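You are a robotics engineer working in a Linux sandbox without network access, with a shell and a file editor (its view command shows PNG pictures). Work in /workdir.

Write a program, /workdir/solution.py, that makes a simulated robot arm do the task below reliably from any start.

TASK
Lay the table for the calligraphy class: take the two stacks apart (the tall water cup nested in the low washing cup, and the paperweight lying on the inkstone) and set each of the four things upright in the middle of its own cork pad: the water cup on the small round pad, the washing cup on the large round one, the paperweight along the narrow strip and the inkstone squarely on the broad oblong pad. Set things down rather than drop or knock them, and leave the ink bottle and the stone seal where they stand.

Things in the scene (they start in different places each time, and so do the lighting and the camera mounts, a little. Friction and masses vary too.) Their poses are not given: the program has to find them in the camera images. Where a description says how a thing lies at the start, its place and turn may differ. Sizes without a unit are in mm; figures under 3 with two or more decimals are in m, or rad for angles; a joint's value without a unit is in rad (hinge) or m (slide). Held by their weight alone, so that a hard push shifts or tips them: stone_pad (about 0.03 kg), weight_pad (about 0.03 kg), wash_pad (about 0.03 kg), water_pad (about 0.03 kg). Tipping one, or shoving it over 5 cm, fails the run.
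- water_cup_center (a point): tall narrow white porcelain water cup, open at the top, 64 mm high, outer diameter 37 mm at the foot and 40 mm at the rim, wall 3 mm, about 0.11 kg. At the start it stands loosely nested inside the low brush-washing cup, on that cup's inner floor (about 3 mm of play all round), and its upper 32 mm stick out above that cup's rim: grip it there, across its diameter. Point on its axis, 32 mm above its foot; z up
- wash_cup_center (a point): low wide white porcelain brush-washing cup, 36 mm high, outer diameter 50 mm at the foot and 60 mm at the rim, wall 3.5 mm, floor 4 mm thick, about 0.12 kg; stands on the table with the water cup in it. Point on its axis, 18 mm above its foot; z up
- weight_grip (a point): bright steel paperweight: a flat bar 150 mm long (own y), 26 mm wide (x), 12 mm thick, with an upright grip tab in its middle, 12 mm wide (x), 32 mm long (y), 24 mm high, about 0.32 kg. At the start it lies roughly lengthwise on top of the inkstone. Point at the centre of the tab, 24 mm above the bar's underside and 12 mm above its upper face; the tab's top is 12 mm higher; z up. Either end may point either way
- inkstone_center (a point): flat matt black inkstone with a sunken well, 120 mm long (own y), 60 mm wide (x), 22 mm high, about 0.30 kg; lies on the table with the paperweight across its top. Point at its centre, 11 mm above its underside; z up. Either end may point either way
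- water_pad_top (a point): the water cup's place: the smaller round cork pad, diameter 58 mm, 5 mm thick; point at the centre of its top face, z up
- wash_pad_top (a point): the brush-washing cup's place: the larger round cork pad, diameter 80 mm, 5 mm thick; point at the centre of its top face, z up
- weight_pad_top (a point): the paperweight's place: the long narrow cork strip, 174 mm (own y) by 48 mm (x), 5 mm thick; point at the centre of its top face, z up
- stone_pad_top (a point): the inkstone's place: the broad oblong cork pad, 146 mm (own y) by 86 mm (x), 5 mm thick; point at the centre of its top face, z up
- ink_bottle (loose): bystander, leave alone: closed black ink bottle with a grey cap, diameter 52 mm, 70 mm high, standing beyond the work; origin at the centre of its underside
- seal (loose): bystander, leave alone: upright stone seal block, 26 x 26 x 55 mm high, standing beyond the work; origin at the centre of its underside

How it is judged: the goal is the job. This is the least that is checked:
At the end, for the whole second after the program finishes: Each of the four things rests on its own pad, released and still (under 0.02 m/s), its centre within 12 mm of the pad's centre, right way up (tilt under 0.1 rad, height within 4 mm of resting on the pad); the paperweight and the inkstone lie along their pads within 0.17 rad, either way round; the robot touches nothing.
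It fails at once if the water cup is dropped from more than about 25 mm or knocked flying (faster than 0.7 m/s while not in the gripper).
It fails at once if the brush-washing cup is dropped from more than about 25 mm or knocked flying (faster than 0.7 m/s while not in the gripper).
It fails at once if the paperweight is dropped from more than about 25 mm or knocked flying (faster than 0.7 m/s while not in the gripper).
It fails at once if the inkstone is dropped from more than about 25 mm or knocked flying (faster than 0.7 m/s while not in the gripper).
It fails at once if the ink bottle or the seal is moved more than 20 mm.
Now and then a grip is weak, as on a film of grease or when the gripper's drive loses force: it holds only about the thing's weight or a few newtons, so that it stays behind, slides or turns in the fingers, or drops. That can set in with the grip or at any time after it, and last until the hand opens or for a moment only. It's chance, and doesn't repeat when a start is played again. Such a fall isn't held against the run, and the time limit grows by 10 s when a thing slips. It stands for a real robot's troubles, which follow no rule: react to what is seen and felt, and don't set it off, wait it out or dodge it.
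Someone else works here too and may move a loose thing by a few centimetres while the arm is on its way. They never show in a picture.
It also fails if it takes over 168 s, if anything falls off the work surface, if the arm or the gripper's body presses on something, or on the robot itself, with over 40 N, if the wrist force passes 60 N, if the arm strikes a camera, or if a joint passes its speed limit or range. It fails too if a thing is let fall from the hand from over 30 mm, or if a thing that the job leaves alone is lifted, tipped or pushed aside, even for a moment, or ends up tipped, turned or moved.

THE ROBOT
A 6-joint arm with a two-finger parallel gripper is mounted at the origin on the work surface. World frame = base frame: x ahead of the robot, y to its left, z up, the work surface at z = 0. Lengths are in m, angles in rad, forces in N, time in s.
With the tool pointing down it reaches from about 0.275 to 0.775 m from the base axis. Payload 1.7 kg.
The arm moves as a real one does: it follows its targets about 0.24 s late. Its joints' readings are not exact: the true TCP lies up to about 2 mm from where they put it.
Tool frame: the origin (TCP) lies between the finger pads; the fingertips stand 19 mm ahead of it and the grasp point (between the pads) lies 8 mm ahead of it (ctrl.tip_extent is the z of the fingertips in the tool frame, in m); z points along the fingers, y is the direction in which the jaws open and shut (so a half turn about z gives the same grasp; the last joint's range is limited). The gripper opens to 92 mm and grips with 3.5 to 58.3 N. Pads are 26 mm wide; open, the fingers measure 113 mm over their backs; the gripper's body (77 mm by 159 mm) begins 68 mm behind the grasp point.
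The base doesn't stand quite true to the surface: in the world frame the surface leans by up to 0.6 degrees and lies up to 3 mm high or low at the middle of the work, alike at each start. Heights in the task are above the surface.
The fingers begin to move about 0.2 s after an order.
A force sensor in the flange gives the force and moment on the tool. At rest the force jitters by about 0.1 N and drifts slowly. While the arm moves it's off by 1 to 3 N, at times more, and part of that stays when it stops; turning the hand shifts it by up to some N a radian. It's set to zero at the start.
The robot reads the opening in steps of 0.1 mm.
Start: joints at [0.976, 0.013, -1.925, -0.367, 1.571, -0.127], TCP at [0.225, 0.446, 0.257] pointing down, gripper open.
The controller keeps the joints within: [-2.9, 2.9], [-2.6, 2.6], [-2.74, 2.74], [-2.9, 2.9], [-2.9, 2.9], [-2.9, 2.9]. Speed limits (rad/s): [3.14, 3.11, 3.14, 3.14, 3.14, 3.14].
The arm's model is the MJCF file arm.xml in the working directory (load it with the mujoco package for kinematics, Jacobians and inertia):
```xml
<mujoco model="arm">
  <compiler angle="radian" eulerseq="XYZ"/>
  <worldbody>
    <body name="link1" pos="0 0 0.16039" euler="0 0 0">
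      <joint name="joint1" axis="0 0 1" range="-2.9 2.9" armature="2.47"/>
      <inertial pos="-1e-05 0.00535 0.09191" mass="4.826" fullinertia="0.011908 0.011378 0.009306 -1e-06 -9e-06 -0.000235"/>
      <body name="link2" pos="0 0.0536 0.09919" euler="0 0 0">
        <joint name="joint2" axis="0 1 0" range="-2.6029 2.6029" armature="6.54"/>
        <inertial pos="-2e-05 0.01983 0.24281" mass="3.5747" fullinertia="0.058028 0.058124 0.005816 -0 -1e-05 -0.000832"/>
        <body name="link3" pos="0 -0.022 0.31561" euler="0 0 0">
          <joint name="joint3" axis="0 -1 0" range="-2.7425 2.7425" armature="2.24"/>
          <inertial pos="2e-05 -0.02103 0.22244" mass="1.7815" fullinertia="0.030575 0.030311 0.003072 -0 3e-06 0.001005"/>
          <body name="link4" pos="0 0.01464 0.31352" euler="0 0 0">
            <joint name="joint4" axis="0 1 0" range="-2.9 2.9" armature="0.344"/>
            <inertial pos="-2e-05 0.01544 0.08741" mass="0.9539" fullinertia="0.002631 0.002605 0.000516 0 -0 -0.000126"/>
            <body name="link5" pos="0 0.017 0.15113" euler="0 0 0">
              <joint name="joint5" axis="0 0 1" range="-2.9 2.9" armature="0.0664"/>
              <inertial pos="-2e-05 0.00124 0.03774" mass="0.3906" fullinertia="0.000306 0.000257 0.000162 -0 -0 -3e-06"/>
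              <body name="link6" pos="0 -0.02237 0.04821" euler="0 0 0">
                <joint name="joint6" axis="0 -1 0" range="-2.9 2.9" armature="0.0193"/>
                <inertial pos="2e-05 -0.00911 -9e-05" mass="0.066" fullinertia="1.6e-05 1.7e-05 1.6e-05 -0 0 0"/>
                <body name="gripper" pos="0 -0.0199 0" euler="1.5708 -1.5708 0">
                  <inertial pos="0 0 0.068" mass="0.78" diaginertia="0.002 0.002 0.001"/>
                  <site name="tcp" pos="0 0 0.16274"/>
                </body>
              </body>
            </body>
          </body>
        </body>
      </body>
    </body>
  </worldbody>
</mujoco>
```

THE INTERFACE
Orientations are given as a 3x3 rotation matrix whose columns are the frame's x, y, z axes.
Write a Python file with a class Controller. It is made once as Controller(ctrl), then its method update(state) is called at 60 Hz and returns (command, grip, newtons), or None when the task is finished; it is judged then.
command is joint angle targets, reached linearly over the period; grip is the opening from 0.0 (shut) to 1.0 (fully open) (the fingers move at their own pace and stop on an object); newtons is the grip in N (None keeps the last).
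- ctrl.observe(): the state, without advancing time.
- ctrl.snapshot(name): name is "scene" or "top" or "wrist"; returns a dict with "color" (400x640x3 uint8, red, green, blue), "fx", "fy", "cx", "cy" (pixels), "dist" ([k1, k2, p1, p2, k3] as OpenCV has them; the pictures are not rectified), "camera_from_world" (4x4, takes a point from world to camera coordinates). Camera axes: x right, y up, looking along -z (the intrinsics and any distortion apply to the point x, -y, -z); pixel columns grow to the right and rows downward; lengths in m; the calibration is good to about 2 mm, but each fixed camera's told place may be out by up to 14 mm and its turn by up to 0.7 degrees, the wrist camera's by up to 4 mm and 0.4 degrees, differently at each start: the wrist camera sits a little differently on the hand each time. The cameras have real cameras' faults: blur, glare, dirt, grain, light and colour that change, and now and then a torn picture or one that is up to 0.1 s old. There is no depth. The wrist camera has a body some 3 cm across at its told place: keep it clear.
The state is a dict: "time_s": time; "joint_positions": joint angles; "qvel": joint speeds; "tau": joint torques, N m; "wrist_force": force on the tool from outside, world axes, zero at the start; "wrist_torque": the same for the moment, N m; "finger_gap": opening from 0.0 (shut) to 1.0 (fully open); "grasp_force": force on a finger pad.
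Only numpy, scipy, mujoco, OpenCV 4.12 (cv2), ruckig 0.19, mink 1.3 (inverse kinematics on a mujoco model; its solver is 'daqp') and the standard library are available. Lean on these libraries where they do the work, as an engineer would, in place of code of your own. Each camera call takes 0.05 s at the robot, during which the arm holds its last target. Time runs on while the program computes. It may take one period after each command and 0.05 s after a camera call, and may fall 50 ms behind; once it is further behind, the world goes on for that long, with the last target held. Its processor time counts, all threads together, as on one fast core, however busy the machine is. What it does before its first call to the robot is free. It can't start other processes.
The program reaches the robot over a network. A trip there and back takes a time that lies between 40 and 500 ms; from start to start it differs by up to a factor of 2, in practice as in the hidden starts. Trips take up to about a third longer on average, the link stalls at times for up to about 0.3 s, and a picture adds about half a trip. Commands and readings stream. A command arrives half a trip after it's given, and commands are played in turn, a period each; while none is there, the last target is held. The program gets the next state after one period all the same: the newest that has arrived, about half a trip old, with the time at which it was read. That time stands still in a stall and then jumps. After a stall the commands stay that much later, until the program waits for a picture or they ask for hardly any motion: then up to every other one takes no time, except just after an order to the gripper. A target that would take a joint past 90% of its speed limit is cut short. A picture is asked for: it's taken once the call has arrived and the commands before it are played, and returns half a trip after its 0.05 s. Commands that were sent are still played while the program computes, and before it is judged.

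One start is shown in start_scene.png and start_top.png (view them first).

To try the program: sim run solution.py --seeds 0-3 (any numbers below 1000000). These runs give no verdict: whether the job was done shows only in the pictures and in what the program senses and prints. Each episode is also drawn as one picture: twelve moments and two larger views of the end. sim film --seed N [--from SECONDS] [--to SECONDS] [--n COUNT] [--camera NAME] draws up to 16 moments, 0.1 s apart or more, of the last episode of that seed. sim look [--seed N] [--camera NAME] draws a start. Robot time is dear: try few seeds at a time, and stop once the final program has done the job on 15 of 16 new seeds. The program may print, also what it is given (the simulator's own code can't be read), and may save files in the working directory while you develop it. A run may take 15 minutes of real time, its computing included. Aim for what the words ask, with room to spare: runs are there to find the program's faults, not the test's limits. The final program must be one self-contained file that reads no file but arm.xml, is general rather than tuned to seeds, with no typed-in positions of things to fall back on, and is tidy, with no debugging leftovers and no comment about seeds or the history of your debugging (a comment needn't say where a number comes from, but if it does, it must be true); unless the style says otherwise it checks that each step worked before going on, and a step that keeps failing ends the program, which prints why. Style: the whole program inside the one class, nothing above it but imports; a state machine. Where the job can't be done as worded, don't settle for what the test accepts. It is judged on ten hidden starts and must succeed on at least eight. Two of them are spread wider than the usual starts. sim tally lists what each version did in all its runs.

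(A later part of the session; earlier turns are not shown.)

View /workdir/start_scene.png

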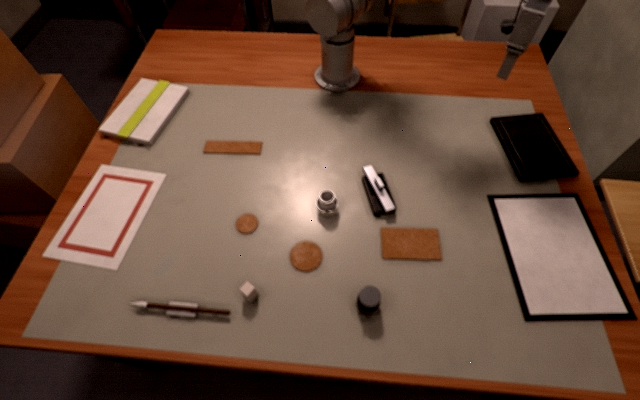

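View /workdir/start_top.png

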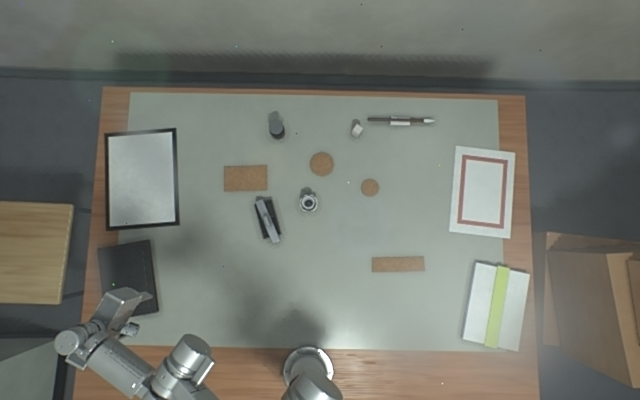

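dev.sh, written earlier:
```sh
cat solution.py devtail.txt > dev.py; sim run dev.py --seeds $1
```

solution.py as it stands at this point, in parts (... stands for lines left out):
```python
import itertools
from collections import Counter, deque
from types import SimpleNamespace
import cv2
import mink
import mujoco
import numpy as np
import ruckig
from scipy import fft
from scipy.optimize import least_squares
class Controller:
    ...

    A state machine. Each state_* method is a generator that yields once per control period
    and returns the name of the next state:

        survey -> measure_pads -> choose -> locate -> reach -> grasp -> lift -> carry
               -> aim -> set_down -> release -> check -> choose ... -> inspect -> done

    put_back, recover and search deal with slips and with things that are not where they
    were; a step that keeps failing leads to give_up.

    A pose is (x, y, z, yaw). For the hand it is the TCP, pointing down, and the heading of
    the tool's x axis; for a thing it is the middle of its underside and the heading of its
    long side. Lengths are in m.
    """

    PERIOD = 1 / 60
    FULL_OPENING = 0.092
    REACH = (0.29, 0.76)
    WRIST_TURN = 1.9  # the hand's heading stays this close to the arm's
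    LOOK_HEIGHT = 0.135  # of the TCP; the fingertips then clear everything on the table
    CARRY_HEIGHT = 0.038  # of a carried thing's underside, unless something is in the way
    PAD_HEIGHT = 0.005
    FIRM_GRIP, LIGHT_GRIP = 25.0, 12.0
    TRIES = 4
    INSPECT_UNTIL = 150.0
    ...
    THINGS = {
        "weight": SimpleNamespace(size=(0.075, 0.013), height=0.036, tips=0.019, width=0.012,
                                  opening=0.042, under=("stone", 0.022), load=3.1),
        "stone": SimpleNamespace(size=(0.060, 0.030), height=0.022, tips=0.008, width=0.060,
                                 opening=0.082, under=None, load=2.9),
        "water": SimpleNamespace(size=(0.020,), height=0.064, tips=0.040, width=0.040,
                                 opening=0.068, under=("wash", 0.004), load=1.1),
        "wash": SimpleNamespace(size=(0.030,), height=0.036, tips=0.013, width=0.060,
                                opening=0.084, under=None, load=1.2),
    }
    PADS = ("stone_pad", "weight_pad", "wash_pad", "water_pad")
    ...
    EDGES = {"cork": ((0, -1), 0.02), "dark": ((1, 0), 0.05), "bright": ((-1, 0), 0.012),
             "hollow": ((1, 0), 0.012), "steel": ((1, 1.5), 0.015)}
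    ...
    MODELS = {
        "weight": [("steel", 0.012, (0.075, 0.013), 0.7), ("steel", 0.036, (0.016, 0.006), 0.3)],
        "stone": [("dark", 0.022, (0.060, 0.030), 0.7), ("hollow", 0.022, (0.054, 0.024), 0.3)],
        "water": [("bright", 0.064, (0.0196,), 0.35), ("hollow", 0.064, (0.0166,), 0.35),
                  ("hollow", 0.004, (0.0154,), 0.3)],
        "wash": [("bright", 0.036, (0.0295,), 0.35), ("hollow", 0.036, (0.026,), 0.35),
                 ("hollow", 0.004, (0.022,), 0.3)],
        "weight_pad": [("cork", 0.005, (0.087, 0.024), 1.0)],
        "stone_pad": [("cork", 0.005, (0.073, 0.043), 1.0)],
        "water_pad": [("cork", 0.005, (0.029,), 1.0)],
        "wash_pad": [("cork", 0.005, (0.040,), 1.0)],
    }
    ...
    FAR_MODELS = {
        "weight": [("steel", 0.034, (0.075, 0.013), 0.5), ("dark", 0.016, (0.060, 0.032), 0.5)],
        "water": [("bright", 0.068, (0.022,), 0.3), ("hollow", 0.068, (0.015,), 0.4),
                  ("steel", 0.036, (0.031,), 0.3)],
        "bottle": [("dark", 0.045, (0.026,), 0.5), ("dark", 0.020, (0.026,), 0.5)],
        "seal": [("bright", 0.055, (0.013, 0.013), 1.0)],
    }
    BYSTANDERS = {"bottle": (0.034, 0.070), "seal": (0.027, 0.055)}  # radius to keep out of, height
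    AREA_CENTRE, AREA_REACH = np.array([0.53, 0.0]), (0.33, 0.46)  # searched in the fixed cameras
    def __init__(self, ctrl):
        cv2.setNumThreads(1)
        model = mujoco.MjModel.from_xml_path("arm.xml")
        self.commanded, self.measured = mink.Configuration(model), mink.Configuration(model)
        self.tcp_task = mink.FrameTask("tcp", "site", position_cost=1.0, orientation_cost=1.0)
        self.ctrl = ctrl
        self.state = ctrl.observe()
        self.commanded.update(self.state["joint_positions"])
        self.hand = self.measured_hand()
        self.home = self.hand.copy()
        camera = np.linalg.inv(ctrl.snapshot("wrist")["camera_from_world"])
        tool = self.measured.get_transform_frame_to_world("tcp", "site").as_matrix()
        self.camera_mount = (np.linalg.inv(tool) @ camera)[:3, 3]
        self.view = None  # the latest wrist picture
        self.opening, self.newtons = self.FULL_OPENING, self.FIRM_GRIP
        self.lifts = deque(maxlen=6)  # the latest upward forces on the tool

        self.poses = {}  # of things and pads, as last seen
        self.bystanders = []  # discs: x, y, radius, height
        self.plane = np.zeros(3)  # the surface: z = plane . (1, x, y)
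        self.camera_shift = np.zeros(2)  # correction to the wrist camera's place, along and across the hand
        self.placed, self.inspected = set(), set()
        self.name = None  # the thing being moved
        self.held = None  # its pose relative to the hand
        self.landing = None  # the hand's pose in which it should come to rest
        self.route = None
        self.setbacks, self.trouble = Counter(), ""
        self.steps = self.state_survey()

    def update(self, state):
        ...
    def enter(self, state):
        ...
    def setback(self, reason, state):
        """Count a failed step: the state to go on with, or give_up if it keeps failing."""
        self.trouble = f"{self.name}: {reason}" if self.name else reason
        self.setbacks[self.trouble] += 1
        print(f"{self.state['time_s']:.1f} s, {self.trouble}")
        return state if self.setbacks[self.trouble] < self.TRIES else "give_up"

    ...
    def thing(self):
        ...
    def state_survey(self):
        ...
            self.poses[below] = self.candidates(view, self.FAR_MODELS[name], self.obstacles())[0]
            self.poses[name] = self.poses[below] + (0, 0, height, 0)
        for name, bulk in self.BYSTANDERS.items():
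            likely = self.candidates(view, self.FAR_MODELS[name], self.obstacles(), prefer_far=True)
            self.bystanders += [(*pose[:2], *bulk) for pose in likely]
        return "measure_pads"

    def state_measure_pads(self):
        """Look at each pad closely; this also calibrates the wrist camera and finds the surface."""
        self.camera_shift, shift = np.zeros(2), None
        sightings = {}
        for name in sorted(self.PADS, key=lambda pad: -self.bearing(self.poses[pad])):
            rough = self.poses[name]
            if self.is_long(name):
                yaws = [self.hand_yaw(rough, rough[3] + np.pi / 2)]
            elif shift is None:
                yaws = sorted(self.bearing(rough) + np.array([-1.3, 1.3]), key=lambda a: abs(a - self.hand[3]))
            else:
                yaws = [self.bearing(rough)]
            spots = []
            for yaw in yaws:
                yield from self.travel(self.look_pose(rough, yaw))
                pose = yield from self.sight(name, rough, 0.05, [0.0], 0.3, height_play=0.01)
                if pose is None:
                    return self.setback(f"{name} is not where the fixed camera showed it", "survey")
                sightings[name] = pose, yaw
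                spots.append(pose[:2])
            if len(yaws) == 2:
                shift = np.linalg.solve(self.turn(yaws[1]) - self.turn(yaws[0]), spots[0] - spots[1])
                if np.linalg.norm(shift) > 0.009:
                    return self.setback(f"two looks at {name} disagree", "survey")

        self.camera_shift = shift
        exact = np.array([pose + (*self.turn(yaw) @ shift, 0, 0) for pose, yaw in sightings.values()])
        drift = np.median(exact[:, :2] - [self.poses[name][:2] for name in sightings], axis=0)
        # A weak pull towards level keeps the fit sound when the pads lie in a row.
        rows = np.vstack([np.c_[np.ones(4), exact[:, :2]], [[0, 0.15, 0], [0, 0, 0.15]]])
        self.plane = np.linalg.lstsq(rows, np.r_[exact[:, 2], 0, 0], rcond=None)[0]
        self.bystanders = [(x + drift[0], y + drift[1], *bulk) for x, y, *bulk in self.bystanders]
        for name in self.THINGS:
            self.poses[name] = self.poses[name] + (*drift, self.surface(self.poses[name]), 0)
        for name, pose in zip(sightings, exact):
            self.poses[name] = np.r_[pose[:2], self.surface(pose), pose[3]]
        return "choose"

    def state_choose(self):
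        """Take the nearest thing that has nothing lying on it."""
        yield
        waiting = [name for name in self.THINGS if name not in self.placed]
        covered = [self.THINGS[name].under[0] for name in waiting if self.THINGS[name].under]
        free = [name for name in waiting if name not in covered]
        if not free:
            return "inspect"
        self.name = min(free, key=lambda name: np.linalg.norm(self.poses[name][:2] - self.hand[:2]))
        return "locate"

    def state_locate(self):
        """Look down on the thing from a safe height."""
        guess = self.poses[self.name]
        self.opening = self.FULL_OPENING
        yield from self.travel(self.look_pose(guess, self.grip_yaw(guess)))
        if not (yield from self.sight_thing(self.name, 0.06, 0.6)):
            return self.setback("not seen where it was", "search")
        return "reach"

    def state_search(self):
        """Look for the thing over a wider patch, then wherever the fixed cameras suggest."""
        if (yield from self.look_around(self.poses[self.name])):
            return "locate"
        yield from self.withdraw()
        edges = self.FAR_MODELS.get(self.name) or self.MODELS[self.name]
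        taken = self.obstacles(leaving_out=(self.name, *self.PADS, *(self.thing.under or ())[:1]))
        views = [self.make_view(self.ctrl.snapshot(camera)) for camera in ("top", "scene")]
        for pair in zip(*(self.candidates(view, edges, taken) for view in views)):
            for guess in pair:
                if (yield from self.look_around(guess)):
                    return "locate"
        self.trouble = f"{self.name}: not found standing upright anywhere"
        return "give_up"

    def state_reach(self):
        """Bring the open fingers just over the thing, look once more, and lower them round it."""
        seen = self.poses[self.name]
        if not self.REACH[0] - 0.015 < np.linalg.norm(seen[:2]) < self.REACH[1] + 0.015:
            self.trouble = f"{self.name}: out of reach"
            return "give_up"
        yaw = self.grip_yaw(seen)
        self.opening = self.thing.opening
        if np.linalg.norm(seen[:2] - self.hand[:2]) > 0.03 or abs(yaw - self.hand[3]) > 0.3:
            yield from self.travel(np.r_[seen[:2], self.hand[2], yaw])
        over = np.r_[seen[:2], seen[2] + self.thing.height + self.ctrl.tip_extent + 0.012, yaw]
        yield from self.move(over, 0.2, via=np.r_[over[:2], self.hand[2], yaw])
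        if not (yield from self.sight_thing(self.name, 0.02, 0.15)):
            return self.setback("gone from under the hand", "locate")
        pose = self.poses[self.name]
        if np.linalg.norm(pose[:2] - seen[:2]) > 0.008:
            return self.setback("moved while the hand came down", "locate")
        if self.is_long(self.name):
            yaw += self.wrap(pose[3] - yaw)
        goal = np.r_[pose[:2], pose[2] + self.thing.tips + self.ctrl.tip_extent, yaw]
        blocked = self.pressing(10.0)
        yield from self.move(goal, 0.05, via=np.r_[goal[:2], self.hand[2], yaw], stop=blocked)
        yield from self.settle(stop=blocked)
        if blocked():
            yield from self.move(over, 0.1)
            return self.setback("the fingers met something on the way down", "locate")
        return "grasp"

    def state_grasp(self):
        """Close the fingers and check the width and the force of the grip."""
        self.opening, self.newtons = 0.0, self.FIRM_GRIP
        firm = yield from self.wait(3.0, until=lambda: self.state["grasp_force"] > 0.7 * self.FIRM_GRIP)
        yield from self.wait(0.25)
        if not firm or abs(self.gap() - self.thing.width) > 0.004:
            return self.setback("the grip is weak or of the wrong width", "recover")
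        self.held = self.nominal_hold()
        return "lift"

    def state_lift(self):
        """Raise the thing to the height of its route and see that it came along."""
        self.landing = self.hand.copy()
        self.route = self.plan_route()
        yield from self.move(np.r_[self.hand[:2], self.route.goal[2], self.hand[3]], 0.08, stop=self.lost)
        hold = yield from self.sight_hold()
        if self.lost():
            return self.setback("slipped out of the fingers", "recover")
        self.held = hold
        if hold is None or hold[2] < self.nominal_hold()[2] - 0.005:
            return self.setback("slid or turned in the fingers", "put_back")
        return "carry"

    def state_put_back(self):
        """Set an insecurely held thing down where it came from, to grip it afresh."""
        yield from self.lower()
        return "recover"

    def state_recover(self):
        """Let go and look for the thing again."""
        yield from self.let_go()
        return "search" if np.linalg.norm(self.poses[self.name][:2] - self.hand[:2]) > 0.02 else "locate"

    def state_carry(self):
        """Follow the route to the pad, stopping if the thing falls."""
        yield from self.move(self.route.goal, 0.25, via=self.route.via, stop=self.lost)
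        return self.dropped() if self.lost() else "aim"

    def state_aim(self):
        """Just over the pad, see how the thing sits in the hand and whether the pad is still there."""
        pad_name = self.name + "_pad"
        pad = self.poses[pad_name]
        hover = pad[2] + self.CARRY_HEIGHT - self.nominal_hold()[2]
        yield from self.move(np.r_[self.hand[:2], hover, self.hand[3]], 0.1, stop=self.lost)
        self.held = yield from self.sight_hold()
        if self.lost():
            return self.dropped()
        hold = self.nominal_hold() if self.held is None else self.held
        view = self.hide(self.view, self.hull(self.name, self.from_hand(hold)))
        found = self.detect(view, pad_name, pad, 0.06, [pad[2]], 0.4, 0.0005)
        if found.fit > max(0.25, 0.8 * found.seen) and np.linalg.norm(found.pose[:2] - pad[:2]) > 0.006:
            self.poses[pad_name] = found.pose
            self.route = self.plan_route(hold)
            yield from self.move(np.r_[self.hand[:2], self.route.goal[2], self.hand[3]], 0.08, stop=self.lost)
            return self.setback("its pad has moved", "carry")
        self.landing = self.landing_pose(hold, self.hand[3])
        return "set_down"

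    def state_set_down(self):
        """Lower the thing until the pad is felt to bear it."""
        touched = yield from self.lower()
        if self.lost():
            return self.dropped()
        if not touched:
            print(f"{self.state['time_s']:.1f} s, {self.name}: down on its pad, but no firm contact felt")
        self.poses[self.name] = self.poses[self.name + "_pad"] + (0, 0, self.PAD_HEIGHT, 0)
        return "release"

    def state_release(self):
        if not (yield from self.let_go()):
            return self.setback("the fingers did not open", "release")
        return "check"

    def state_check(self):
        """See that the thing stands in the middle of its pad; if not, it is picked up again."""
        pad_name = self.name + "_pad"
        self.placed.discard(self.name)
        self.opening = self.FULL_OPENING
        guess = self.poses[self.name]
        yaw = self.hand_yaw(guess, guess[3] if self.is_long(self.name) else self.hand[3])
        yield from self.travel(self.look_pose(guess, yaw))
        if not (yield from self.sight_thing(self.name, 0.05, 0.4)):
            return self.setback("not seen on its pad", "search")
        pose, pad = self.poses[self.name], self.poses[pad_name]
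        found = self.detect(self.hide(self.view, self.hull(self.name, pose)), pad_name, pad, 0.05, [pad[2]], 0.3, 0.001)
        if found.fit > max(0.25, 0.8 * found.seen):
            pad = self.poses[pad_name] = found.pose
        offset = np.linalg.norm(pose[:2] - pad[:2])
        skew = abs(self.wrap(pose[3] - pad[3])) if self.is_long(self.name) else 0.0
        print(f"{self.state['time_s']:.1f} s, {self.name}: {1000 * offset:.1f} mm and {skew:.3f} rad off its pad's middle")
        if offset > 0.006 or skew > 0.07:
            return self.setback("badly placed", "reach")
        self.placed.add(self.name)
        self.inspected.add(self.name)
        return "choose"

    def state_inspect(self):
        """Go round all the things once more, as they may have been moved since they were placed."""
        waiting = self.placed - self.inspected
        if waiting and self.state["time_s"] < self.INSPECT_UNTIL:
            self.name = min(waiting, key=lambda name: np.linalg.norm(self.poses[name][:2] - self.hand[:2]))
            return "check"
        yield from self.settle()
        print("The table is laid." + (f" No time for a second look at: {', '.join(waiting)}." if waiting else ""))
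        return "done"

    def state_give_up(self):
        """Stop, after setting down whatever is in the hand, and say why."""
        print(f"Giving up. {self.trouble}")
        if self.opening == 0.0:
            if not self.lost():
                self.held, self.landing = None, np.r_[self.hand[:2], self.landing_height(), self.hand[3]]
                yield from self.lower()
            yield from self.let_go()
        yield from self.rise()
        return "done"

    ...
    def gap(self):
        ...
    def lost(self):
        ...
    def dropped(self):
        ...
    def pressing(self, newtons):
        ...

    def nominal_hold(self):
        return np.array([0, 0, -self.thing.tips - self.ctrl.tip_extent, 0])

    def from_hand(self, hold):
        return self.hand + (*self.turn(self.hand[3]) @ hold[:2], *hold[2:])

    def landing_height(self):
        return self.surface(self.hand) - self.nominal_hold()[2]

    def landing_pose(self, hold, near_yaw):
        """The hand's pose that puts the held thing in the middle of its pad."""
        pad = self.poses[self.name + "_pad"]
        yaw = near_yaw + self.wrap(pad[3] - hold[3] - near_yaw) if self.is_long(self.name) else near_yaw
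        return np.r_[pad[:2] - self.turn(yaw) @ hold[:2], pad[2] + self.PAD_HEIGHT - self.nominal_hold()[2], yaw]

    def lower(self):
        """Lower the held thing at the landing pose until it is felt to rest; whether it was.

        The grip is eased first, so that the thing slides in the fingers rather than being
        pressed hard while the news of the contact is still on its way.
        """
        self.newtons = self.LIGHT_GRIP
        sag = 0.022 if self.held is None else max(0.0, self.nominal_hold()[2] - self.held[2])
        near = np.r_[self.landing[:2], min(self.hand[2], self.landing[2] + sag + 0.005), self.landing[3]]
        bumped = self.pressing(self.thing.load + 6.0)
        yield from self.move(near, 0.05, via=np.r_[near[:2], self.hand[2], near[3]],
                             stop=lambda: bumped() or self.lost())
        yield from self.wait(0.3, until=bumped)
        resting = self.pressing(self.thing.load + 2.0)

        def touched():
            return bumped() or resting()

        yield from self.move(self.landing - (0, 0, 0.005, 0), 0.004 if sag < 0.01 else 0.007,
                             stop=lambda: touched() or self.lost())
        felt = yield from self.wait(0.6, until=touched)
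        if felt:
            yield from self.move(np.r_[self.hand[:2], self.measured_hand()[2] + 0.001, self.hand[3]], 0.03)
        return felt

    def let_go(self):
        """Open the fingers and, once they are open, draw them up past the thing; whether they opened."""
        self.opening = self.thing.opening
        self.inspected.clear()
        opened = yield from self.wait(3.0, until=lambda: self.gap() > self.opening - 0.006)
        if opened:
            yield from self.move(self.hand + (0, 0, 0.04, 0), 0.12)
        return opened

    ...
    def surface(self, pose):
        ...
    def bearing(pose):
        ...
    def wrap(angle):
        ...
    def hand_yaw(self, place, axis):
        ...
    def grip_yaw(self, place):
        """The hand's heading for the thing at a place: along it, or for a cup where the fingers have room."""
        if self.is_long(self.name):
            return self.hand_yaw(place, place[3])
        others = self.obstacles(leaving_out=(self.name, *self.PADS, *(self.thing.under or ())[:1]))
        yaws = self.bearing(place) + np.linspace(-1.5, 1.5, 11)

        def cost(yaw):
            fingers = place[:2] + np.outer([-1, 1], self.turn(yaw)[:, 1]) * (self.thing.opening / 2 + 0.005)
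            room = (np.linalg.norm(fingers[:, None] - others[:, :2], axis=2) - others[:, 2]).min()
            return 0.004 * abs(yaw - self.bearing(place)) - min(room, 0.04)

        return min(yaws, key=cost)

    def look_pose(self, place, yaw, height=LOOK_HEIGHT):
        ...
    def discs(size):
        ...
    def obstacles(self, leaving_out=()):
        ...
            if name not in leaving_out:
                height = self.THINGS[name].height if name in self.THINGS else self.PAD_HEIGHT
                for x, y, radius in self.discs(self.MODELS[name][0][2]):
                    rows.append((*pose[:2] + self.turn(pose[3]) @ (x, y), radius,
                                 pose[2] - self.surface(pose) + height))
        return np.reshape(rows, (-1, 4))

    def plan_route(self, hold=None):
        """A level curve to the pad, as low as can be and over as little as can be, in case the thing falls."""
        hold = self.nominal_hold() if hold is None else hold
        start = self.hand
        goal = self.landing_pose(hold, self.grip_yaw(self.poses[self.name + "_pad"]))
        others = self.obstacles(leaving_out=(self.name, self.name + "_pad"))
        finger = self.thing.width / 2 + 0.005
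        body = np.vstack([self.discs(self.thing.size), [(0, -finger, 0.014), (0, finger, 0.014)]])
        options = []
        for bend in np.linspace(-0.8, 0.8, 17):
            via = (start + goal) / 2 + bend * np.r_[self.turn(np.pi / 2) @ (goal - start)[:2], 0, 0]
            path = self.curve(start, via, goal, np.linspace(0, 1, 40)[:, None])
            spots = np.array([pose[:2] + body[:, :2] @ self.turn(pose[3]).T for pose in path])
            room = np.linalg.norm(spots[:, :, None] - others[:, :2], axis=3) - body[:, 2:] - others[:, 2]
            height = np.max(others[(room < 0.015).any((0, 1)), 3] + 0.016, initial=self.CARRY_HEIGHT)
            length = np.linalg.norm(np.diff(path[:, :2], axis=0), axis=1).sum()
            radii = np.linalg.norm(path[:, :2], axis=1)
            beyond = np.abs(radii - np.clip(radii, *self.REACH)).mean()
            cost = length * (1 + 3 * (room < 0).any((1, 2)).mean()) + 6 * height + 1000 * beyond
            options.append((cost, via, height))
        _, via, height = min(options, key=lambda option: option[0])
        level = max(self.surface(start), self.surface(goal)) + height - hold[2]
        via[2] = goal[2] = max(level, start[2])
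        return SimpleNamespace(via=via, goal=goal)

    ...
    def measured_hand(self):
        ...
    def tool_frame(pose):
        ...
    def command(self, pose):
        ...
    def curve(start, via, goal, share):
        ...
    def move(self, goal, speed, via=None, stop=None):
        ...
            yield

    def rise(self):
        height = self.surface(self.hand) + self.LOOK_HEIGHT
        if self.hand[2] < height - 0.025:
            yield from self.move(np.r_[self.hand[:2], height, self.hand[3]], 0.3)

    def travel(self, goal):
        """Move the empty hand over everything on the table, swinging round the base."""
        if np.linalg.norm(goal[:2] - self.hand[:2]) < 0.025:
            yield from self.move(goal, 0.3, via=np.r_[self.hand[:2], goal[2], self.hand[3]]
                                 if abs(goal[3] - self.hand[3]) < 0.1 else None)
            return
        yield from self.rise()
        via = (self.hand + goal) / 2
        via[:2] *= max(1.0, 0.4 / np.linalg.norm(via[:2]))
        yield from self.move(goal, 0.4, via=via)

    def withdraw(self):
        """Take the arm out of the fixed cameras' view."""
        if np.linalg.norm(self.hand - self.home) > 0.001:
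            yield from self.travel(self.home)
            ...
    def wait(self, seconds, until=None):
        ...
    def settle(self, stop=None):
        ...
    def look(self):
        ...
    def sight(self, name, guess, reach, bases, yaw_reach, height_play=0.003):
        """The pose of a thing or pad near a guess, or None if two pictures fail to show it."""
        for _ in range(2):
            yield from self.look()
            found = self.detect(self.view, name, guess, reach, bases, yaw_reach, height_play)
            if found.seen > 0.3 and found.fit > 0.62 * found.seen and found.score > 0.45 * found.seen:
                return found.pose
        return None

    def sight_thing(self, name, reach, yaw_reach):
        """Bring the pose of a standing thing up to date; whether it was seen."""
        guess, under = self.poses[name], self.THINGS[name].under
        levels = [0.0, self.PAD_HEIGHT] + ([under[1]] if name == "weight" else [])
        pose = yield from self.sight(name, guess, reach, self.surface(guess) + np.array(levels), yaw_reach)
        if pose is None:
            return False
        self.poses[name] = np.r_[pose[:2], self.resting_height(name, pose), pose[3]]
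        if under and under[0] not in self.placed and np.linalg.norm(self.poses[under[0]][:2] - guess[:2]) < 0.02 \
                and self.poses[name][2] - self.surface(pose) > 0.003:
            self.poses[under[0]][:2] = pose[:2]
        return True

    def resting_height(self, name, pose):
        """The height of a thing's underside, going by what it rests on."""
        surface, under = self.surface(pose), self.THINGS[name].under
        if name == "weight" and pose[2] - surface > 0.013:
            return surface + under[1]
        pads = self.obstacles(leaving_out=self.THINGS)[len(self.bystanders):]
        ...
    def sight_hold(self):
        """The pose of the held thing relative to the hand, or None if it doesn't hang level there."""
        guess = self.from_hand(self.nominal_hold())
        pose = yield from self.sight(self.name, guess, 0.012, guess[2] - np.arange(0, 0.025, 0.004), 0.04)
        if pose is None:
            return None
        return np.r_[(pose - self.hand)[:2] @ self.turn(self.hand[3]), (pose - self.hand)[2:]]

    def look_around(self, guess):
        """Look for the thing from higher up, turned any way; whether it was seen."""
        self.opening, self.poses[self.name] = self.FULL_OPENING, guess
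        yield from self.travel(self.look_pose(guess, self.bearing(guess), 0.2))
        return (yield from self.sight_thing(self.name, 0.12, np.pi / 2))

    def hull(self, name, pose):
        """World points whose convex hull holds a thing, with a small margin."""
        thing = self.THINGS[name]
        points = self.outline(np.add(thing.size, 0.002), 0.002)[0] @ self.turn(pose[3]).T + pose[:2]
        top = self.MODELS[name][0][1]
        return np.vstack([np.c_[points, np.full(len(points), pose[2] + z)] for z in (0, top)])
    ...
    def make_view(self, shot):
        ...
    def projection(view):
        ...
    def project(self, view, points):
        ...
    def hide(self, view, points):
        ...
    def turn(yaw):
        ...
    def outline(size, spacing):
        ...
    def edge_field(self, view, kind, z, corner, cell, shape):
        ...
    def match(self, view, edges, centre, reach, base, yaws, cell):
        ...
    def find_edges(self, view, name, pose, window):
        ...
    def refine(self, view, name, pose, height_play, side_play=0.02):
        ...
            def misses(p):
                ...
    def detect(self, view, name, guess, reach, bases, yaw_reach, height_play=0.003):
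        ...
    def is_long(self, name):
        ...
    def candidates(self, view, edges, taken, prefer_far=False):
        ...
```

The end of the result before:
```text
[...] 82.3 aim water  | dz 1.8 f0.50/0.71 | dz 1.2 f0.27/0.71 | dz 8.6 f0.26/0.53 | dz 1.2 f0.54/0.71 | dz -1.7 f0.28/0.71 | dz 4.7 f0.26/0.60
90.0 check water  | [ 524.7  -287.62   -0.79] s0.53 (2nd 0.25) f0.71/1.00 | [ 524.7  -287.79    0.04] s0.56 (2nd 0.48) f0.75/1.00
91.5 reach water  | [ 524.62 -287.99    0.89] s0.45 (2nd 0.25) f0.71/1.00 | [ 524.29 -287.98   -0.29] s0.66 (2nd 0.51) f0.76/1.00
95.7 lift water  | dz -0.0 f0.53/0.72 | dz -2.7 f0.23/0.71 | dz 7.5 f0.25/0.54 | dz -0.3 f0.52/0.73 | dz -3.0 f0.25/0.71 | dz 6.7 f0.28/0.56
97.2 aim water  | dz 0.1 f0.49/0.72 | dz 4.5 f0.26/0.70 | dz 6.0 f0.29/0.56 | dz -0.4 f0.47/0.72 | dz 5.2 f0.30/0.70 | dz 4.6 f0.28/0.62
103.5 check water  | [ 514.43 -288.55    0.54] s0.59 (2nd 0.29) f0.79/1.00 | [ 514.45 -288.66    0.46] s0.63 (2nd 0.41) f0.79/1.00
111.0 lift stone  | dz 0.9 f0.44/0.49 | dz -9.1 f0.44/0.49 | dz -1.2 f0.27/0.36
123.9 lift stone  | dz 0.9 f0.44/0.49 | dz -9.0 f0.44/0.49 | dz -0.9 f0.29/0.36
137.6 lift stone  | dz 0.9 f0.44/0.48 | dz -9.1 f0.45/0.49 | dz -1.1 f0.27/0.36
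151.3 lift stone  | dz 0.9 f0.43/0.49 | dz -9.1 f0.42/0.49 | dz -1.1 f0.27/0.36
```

```bash
cd /workdir; cat > ed.py <<'E'
s=open('/workdir/solution.py').read()
def rep(a,b):
    global s
    assert s.count(a)==1,(a,s.count(a)); s=s.replace(a,b)
def fn(name,new):
    "replace a method"
    global s
    import re
    a=s.index('    def '+name+'(');m=re.compile(r'\n    (def |@|# -----)').search(s,a+10);b=m.start()+1 if m else len(s)
    s=s[:a]+(new.strip('\n')+'\n\n' if new else '')+s[b:]
def save(): open('/workdir/solution.py','w').write(s.rstrip('\n')+'\n')
E
python - <<'E'
exec(open('ed.py').read())
rep('''        self.held = None  # its pose relative to the hand
''','''        self.steady = True  # whether it was last seen sitting in the fingers as it was gripped
''')
rep('''        self.placed, self.inspected = set(), set()
''','''        self.doubted = {}  # poses that a close look failed to confirm
        self.stacked, self.placed, self.inspected = {"weight", "water"}, set(), set()
''')
rep("put_back, recover and search deal with slips and with things that are not where they\n    were; a step","put_back and recover deal with slips, search and find_pad with what is not where it\n    was; a step")
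fn('state_measure_pads','''
    def state_measure_pads(self):
        """Look at each pad closely; this also calibrates the wrist camera and finds the surface."""
        self.camera_shift, shift = np.zeros(2), None
        sightings = {}
        for name in sorted(self.PADS, key=lambda pad: -self.bearing(self.poses[pad])):
            pose, yaws = self.poses[name], [self.bearing(self.poses[name])]
            if self.is_long(name):
                yaws = [self.hand_yaw(pose, pose[3] + np.pi / 2)]
            elif shift is None:
                yaws = yaws[0] + np.array([1.2, 0, -1.2]) * np.copysign(1, self.hand[3] - yaws[0])
            spots = []
            for yaw in yaws:
                yield from self.travel(self.look_pose(name, pose, yaw))
                pose = yield from self.sight(name, pose, 0.07, [0.0], 0.4, height_play=0.01)
                if pose is None:
                    return self.setback(f"{name} is not where the fixed camera showed it", "survey")
                sightings[name] = pose, yaw
                spots.extend(pose[:2])
            if len(yaws) > 1:  # each spot is the true place less the camera's shift, turned with the hand
                rows = np.vstack([np.c_[np.eye(2), -self.turn(yaw)] for yaw in yaws])
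                answer = np.linalg.lstsq(rows, spots, rcond=None)[0]
                if np.abs(rows @ answer - spots).max() < 0.0012:
                    shift = answer[2:]
        if shift is None:
            return self.setback("the looks at the round pads disagree", "measure_pads")

        self.camera_shift = shift
        exact = np.array([pose + (*self.turn(yaw) @ shift, 0, 0) for pose, yaw in sightings.values()])
        drift = np.median(exact[:, :2] - [self.poses[name][:2] for name in sightings], axis=0)
        # A weak pull towards level keeps the fit sound when the pads lie in a row.
        rows = np.vstack([np.c_[np.ones(4), exact[:, :2]], [[0, 0.15, 0], [0, 0, 0.15]]])
        self.plane = np.linalg.lstsq(rows, np.r_[exact[:, 2], 0, 0], rcond=None)[0]
        self.bystanders = [(x + drift[0], y + drift[1], *bulk) for x, y, *bulk in self.bystanders]
        for name in self.THINGS:
            self.poses[name] = self.poses[name] + (*drift, self.surface(self.poses[name]), 0)
        for name, pose in zip(sightings, exact):
            self.poses[name] = np.r_[pose[:2], self.surface(pose), pose[3]]
        return "choose"
''')
fn('state_locate','''
    def state_locate(self):
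        """Look down on the thing from a safe height, again if the first look was not square on."""
        for _ in range(2):
            guess = self.poses[self.name]
            yield from self.travel(self.look_pose(self.name, guess, self.grip_yaw(guess)))
            if not (yield from self.sight_thing(0.06, 0.6)):
                return self.setback("not seen where it was", "search")
            change = self.poses[self.name] - guess
            if np.linalg.norm(change[:2]) < 0.015 and abs(change[3]) < 0.25:
                break
        return "reach"
''')
rep("taken = self.obstacles(leaving_out=(self.name, *self.PADS, *(self.thing.under or ())[:1]))","taken = self.neighbours()")
rep("others = self.obstacles(leaving_out=(self.name, *self.PADS, *(self.thing.under or ())[:1]))","others = self.neighbours()")
fn('state_reach','''
    def state_reach(self):
        """Bring the open fingers just over the thing, see that it is still there, and lower them round it."""
        pose = self.poses[self.name]
        if not self.REACH[0] - 0.015 < np.linalg.norm(pose[:2]) < self.REACH[1] + 0.015:
            self.trouble = f"{self.name}: out of reach"
            return "give_up"
        grip = np.r_[pose[:2], pose[2] + self.hang(), self.grip_yaw(pose)]
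        over = self.at_height(grip, grip[2] + self.grip_depth() + 0.012)
        if np.linalg.norm(grip[:2] - self.hand[:2]) > 0.07 or abs(grip[3] - self.hand[3]) > 0.35:
            yield from self.travel(self.at_height(grip, self.hand[2]))
        self.opening = self.thing.opening
        yield from self.move(over, 0.2, via=self.at_height(grip, self.hand[2]))
        yield from self.look()
        if not self.still_there(self.view, self.name):
            return self.setback("not under the hand any more", "locate")
        blocked = self.pressing(8.0)
        yield from self.move(grip, 0.04, stop=blocked)
        yield from self.settle(stop=blocked)
        if blocked():
            yield from self.move(over, 0.1)
            return self.setback("the fingers met something on the way down", "locate")
        return "grasp"
''')
rep("        self.held = self.nominal_hold()\n","")
fn('state_lift','''
    def state_lift(self):
        """Raise the thing to the height of its route and see that it came along."""
        self.landing = self.hand
        self.route = self.plan_route()
        yield from self.move(self.at_height(self.hand, self.route.goal[2]), 0.08, stop=self.lost)
        yield from self.check_hold()
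        if self.lost():
            return self.setback("slipped out of the fingers", "recover")
        if not self.steady:
            if self.setbacks[f"{self.name}: slid or turned in the fingers"] == 0:
                return self.setback("slid or turned in the fingers", "put_back")
            # A fresh grip looks no better: go on, with room for the thing to hang low.
            self.route.goal[2] = self.route.via[2] = self.hand[2] + self.grip_depth()
            yield from self.move(self.at_height(self.hand, self.route.goal[2]), 0.08, stop=self.lost)
        self.stacked.discard(self.name)
        return "carry"
''')
fn('state_aim','''
    def state_aim(self):
        """Just over the pad, see how the thing sits in the hand and whether the pad is still there."""
        self.landing = self.landing_pose(self.hand[3])
        yield from self.move(self.landing + (0, 0, self.grip_depth() + 0.006, 0), 0.1, stop=self.lost)
        yield from self.check_hold()
        if self.lost():
            return self.dropped()
        if not self.still_there(self.hide(self.view, self.hull(self.held_pose())), self.name + "_pad"):
            return self.setback("its pad is not under it", "find_pad")
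        return "set_down"

    def state_find_pad(self):
        """Stand off to one side, so that the held thing doesn't hide its pad, and find the pad anew."""
        name = self.name + "_pad"
        pad = self.poses[name]
        height = pad[2] + self.obstacles()[:, 3].max() + 0.03 + self.hang()
        side = (-1) ** self.setbacks[self.trouble]
        yield from self.move(self.at_height(self.hand, height), 0.15, stop=self.lost)
        aside = np.r_[pad[:2] - self.turn(self.hand[3]) @ (0.05, 0.08 * side), height, self.hand[3]]
        yield from self.move(self.within_reach(aside), 0.2, stop=self.lost)
        yield from self.look()
        if self.lost():
            return self.dropped()
        if not self.sight_pad(self.held_pose(), 0.08):
            return self.setback("its pad is nowhere near", "find_pad")
        self.route = self.plan_route()
        return "carry"
''')
fn('state_check','''
    def state_check(self):
        """See that the thing stands in the middle of its pad; if not, it is picked up again."""
        self.placed.discard(self.name)
        guess = self.poses[self.name]
        turn = np.clip(self.hand[3] - self.bearing(self.hand), -1.5, 1.5)
        yaw = self.hand_yaw(guess, guess[3]) if self.is_long(self.name) else self.bearing(guess) + turn
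        yield from self.travel(self.look_pose(self.name, guess, yaw))
        if not (yield from self.sight_thing(0.05, 0.4)):
            return self.setback("not seen on its pad", "search")
        if not self.sight_pad(self.poses[self.name], 0.06):
            return self.setback("its pad is not seen round it", "locate")
        error = self.poses[self.name] - self.poses[self.name + "_pad"]
        offset, skew = np.linalg.norm(error[:2]), abs(self.wrap(error[3])) if self.is_long(self.name) else 0.0
        self.report(f"{self.name}: {1000 * offset:.1f} mm and {skew:.3f} rad off the middle of its pad")
        if offset > 0.006 or skew > 0.07:
            return self.setback("badly placed", "locate")
        self.placed.add(self.name)
        self.inspected.add(self.name)
        return "choose"
''')
rep('''        print(f"{self.state['time_s']:.1f} s, {self.trouble}")
        return state if self.setbacks[self.trouble] < self.TRIES else "give_up"
''','''        self.report(self.trouble)
        return state if self.setbacks[self.trouble] < self.TRIES else "give_up"

    def report(self, text):
        print(f"[{self.state['time_s']:5.1f} s] {text}")
''')
rep('''print(f"{self.state['time_s']:.1f} s, {self.name}: down on''','''self.report(f"{self.name}: down on''')
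rep('print("The table is laid."','self.report("The table is laid."')
rep('print(f"Giving up.','self.report(f"Giving up.')
rep("self.held, self.landing = None, np.r_[self.hand[:2], self.landing_height(), self.hand[3]]","self.steady, self.landing = False, self.at_height(self.hand, self.surface(self.hand) + self.hang())")
fn('nominal_hold','''
    def hang(self):
        """How far the gripped thing's underside is below the TCP."""
        return self.thing.tips + self.ctrl.tip_extent

    def grip_depth(self):
        """How far down the thing the fingers reach, and so how far it can slide before it falls."""
        return self.thing.height - self.thing.tips

    def held_pose(self):
        return self.hand - (0, 0, self.hang(), 0)
''')
fn('from_hand','');fn('landing_height','')
fn('landing_pose','''
    def landing_pose(self, yaw):
        """The hand's pose that puts the held thing in the middle of its pad."""
        pad = self.poses[self.name + "_pad"]
        return np.r_[pad[:2], pad[2] + self.PAD_HEIGHT + self.hang(), yaw]
''')
fn('lower','''
    def lower(self):
        """Lower the held thing at the landing pose until it is felt to rest; whether it was.

        The grip is eased first, so that the thing slides in the fingers rather than being
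        pressed hard while the news of the contact is still on its way.
        """
        self.newtons = self.LIGHT_GRIP
        clearance, speed = (0.004, 0.004) if self.steady else (self.grip_depth(), 0.007)
        near = self.at_height(self.landing, min(self.hand[2], self.landing[2] + clearance))
        bumped = self.pressing(self.thing.load + 6.0)
        yield from self.move(near, 0.04, stop=lambda: bumped() or self.lost())
        yield from self.wait(0.3, until=bumped)
        resting = self.pressing(self.thing.load + 2.0)

        def touched():
            return bumped() or resting()

        yield from self.move(self.landing - (0, 0, 0.006, 0), speed, stop=lambda: touched() or self.lost())
        felt = yield from self.wait(0.8, until=touched)
        if felt:
            yield from self.move(self.at_height(self.hand, self.measured_hand()[2] + 0.001), 0.03)
        return felt
''')
rep("            yield from self.move(self.hand + (0, 0, 0.04, 0), 0.12)\n","            yield from self.rise()\n")
fn('look_pose','''
    def look_pose(self, name, place, yaw, height=LOOK_HEIGHT):
        """The hand's pose from which the wrist camera looks almost straight down on a thing or pad."""
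        back = 0.05 if name in self.THINGS and not self.is_long(name) else 0.018  # a cup shows its floor
        return self.within_reach(np.r_[place[:2] - back * self.turn(yaw)[:, 0], self.surface(place) + height, yaw])

    def within_reach(self, pose):
        radius = np.linalg.norm(pose[:2])
        return np.r_[pose[:2] * np.clip(radius, *self.REACH) / radius, pose[2:]]

    @staticmethod
    def at_height(pose, z):
        return np.r_[pose[:2], z, pose[3]]
''')
rep('''    def plan_route(self, hold=None):''','''    def neighbours(self):
        """The obstacles, other than pads, that stand beside the thing rather than under it."""
        below = self.thing.under[:1] if self.name in self.stacked else ()
        return self.obstacles(leaving_out=(self.name, *self.PADS, *below))

    def plan_route(self):''')
rep("        hold = self.nominal_hold() if hold is None else hold\n","")
rep("self.landing_pose(hold, self.grip_yaw","self.landing_pose(self.grip_yaw")
rep("+ height - hold[2]","+ height + self.hang()")
rep("(room < 0.015).any","(room < 0.035).any")
rep("yield from self.move(np.r_[self.hand[:2], height, self.hand[3]], 0.3)","yield from self.move(self.at_height(self.hand, height), 0.25)")
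fn('travel','''
    def travel(self, goal):
        """Move the empty, open hand over everything on the table, swinging round the base."""
        yield from self.rise()
        self.opening = self.FULL_OPENING
        via = (self.hand + goal) / 2
        inner = min(np.linalg.norm(self.hand[:2]), np.linalg.norm(goal[:2]), 0.4)
        via[:2] *= max(1.0, inner / np.cos((self.bearing(goal) - self.bearing(self.hand)) / 2) / np.linalg.norm(via[:2]))
        yield from self.move(goal, 0.4, via=via)
''')
rep("found.seen > 0.3 and found.fit > 0.62 * found.seen and found.score > 0.45 * found.seen","found.seen > 0.45 and found.fit > 0.6 * found.seen and found.score > 0.42 * found.seen")
fn('sight_thing','''
    def sight_thing(self, reach, yaw_reach):
        """Bring the pose of the standing thing up to date; whether it was seen."""
        guess = self.poses[self.name]
        levels = [0.002, 0.022] if self.name == "weight" else [0.002]
        pose = yield from self.sight(self.name, guess, reach, self.surface(guess) + np.array(levels), yaw_reach)
        if pose is None:
            return False
        if self.name in self.stacked:
            self.poses[self.thing.under[0]][:2] = pose[:2]
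        self.poses[self.name] = self.at_height(pose, self.surface(pose) + self.resting_height(pose))
        return True
''')
fn('resting_height','''
    def resting_height(self, pose):
        """How high over the surface the thing stands when seen at a pose, going by what is under it."""
        if self.name == "weight" and pose[2] - self.surface(pose) > 0.012:
            return self.thing.under[1]
        if self.name == "water" and np.linalg.norm(self.poses["wash"][:2] - pose[:2]) < 0.015:
            return self.thing.under[1]
        pads = self.obstacles(leaving_out=self.THINGS)[len(self.bystanders):]
        return self.PAD_HEIGHT * (np.linalg.norm(pads[:, :2] - pose[:2], axis=1) < pads[:, 2] + 0.01).any()

    def sight_pad(self, thing_pose, reach):
        """Bring the pad's pose up to date from the latest picture, seen past its thing; whether it showed."""
        name = self.name + "_pad"
        view, guess = self.hide(self.view, self.hull(thing_pose)), self.poses[name]
        found = self.detect(view, name, guess, reach, [guess[2]], 0.4, 0.0005)
        if found.score > 0.35:
            self.poses[name] = found.pose
        return found.score > 0.35

    def still_there(self, view, name):
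        """Whether a close view, which shows only part of a thing or pad, bears out its pose.

        A doubt is not raised twice: if a clear look has since found the same pose, that stands.
        """
        pose = self.poses[name]
        if name in self.doubted and np.linalg.norm(self.doubted.pop(name)[:2] - pose[:2]) < 0.004:
            return True
        yaws = pose[3] + (np.array([-0.02, 0, 0.02]) if self.is_long(name) else np.zeros(1))
        places, scores, _ = self.match(view, self.MODELS[name], pose[:2], 0.05, pose[2], yaws, 0.001)
        here = scores[np.linalg.norm(places - pose[:2], axis=2) < 0.0035].max()
        if here > max(0.85 * scores.max(), 0.2):
            return True
        self.doubted[name] = pose
        return False
''')
fn('sight_hold','''
    def check_hold(self):
        """Look whether the held thing still sits in the fingers as it was gripped."""
        for _ in range(2):
            yield from self.look()
            pose, fit, seen = self.refine(self.view, self.name, self.held_pose(), 0.005, 0.0004)
            needed = 0.75 if self.is_long(self.name) else 0.5
            self.steady = fit > needed * seen and abs(pose[2] - self.held_pose()[2]) < 0.007
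            if self.steady or self.lost():
                break
''')
fn('look_around','''
    def look_around(self, guess):
        """Look for the thing from higher up, turned any way; whether it was seen."""
        self.poses[self.name] = guess
        yield from self.travel(self.look_pose(self.name, guess, self.bearing(guess), 0.2))
        return (yield from self.sight_thing(0.12, np.pi / 2))
''')
fn('hull','''
    def hull(self, pose):
        """World points whose convex hull holds the thing at a pose, with a small margin."""
        points = self.outline(np.add(self.thing.size, 0.001), 0.002)[0] @ self.turn(pose[3]).T + pose[:2]
        top = self.MODELS[self.name][0][1]
        return np.vstack([np.c_[points, np.full(len(points), pose[2] + z)] for z in (0, top)])
''')
save()
E
cp devtail0.txt devtail.txt; cat >> devtail.txt <<'E'
    def check_hold(s):
        yield from super().check_hold()
        v=s.view;p,fit,seen=s.refine(v,s.name,s.held_pose(),0.005,0.0004)
        s.D.append(('det',s.state['time_s'],s.cur,s.name,v.shot,v.camera.copy(),v.mask.astype('u1'),dict(pose=p,score=float(s.steady),fit=fit,seen=seen),s.hand.copy(),()))
    def still_there(s,v,name):
        r=super().still_there(v,name);pose=s.poses[name]
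        pl,sc,_=s.match(v,s.MODELS[name],pose[:2],.05,pose[2],[pose[3]],.001);near=np.linalg.norm(pl-pose[:2],axis=2)<.0035
        s.D.append(('det',s.state['time_s'],s.cur,name,v.shot,v.camera.copy(),v.mask.astype('u1'),dict(pose=pose,score=float(r),fit=sc[near].max(),seen=sc[~near].max()),s.hand.copy(),()))
        return r
E
sh dev.sh 0-2
```

```text
seed 0: ran (88.63 s, 1.3 s of it while the program computed)
  peaks (forces smoothed over 0.04 s; joint_speed as a share of its limit): {'wrist_N': 15.92, 'joint_speed': 0.45}
  printed:
    [ 28.9 s] weight: 1.5 mm and 0.003 rad off the middle of its pad
    [ 46.5 s] water: 0.6 mm and 0.000 rad off the middle of its pad
    [ 64.6 s] stone: 5.2 mm and 0.008 rad off the middle of its pad
    [ 80.2 s] wash: 1.9 mm and 0.000 rad off the middle of its pad
    [ 82.1 s] stone: 5.3 mm and 0.011 rad off the middle of its pad
    [ 84.7 s] weight: 2.6 mm and 0.005 rad off the middle of its pad
    [ 87.1 s] water: 0.5 mm and 0.000 rad off the middle of its pad
    [ 87.1 s] The table is laid.
    log 1799217722360 plane [-0.0011 -0.003   0.0041] shift [ 0.0015 -0.0001]
seed 1: ran (122.62 s, 1.13 s of it while the program computed)
  peaks (forces smoothed over 0.04 s; joint_speed as a share of its limit): {'wrist_N': 12.84, 'joint_speed': 0.57}
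  printed:
    [ 20.5 s] water: slipped out of the fingers
    [ 35.7 s] water: 0.5 mm and 0.000 rad off the middle of its pad
    [ 50.5 s] wash: 1.7 mm and 0.000 rad off the middle of its pad
    [ 68.0 s] weight: 1.5 mm and 0.001 rad off the middle of its pad
    [ 83.6 s] stone: 6.5 mm and 0.002 rad off the middle of its pad
    [ 83.6 s] stone: badly placed
    [ 86.6 s] stone: not under the hand any more
    [101.0 s] stone: 7.0 mm and 0.002 rad off the middle of its pad
    [101.0 s] stone: badly placed
    [113.0 s] stone: down on its pad, but no firm contact felt
    [115.8 s] stone: 2.2 mm and 0.001 rad off the middle of its pad
    [117.5 s] weight: 1.6 mm and 0.001 rad off the middle of its pad
    [119.5 s] water: 0.1 mm and 0.000 rad off the middle of its pad
    [121.1 s] wash: 1.7 mm and 0.000 rad off the middle of its pad
    [121.1 s] The table is laid.
    log 1799217758409 plane [ 0.0003 -0.0034  0.0011] shift [ 0.001  -0.0034]
seed 2: ran (124.04 s, 1.69 s of it while the program computed)
  peaks (forces smoothed over 0.04 s; joint_speed as a share of its limit): {'wrist_N': 21.7, 'joint_speed': 0.46}; upsets: ['water_pad was moved 19 mm at 13.2 s']
  printed:
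    [ 30.9 s] weight: 0.7 mm and 0.003 rad off the middle of its pad
    [ 50.5 s] water: 0.4 mm and 0.000 rad off the middle of its pad
    [ 65.2 s] stone: 20.6 mm and 0.004 rad off the middle of its pad
    [ 65.2 s] stone: badly placed
    [ 72.0 s] stone: slid or turned in the fingers
    [ 92.5 s] stone: 22.9 mm and 0.003 rad off the middle of its pad
    [ 92.5 s] stone: badly placed
    [105.9 s] stone: 6.1 mm and 0.000 rad off the middle of its pad
    [105.9 s] stone: badly placed
    [108.8 s] stone: not under the hand any more
    [122.5 s] stone: 12.1 mm and 0.000 rad off the middle of its pad
    [122.5 s] stone: badly placed
    [122.5 s] Giving up. stone: badly placed
    log 1799217750458 plane [-0.0043  0.001   0.0007] shift [0.0018 0.0006]
seed 0 drawn, picture: /workdir/pics/film_11_0.png
seed 1 drawn, picture: /workdir/pics/film_11_1.png
seed 2 drawn, picture: /workdir/pics/film_11_2.png
3 run
```

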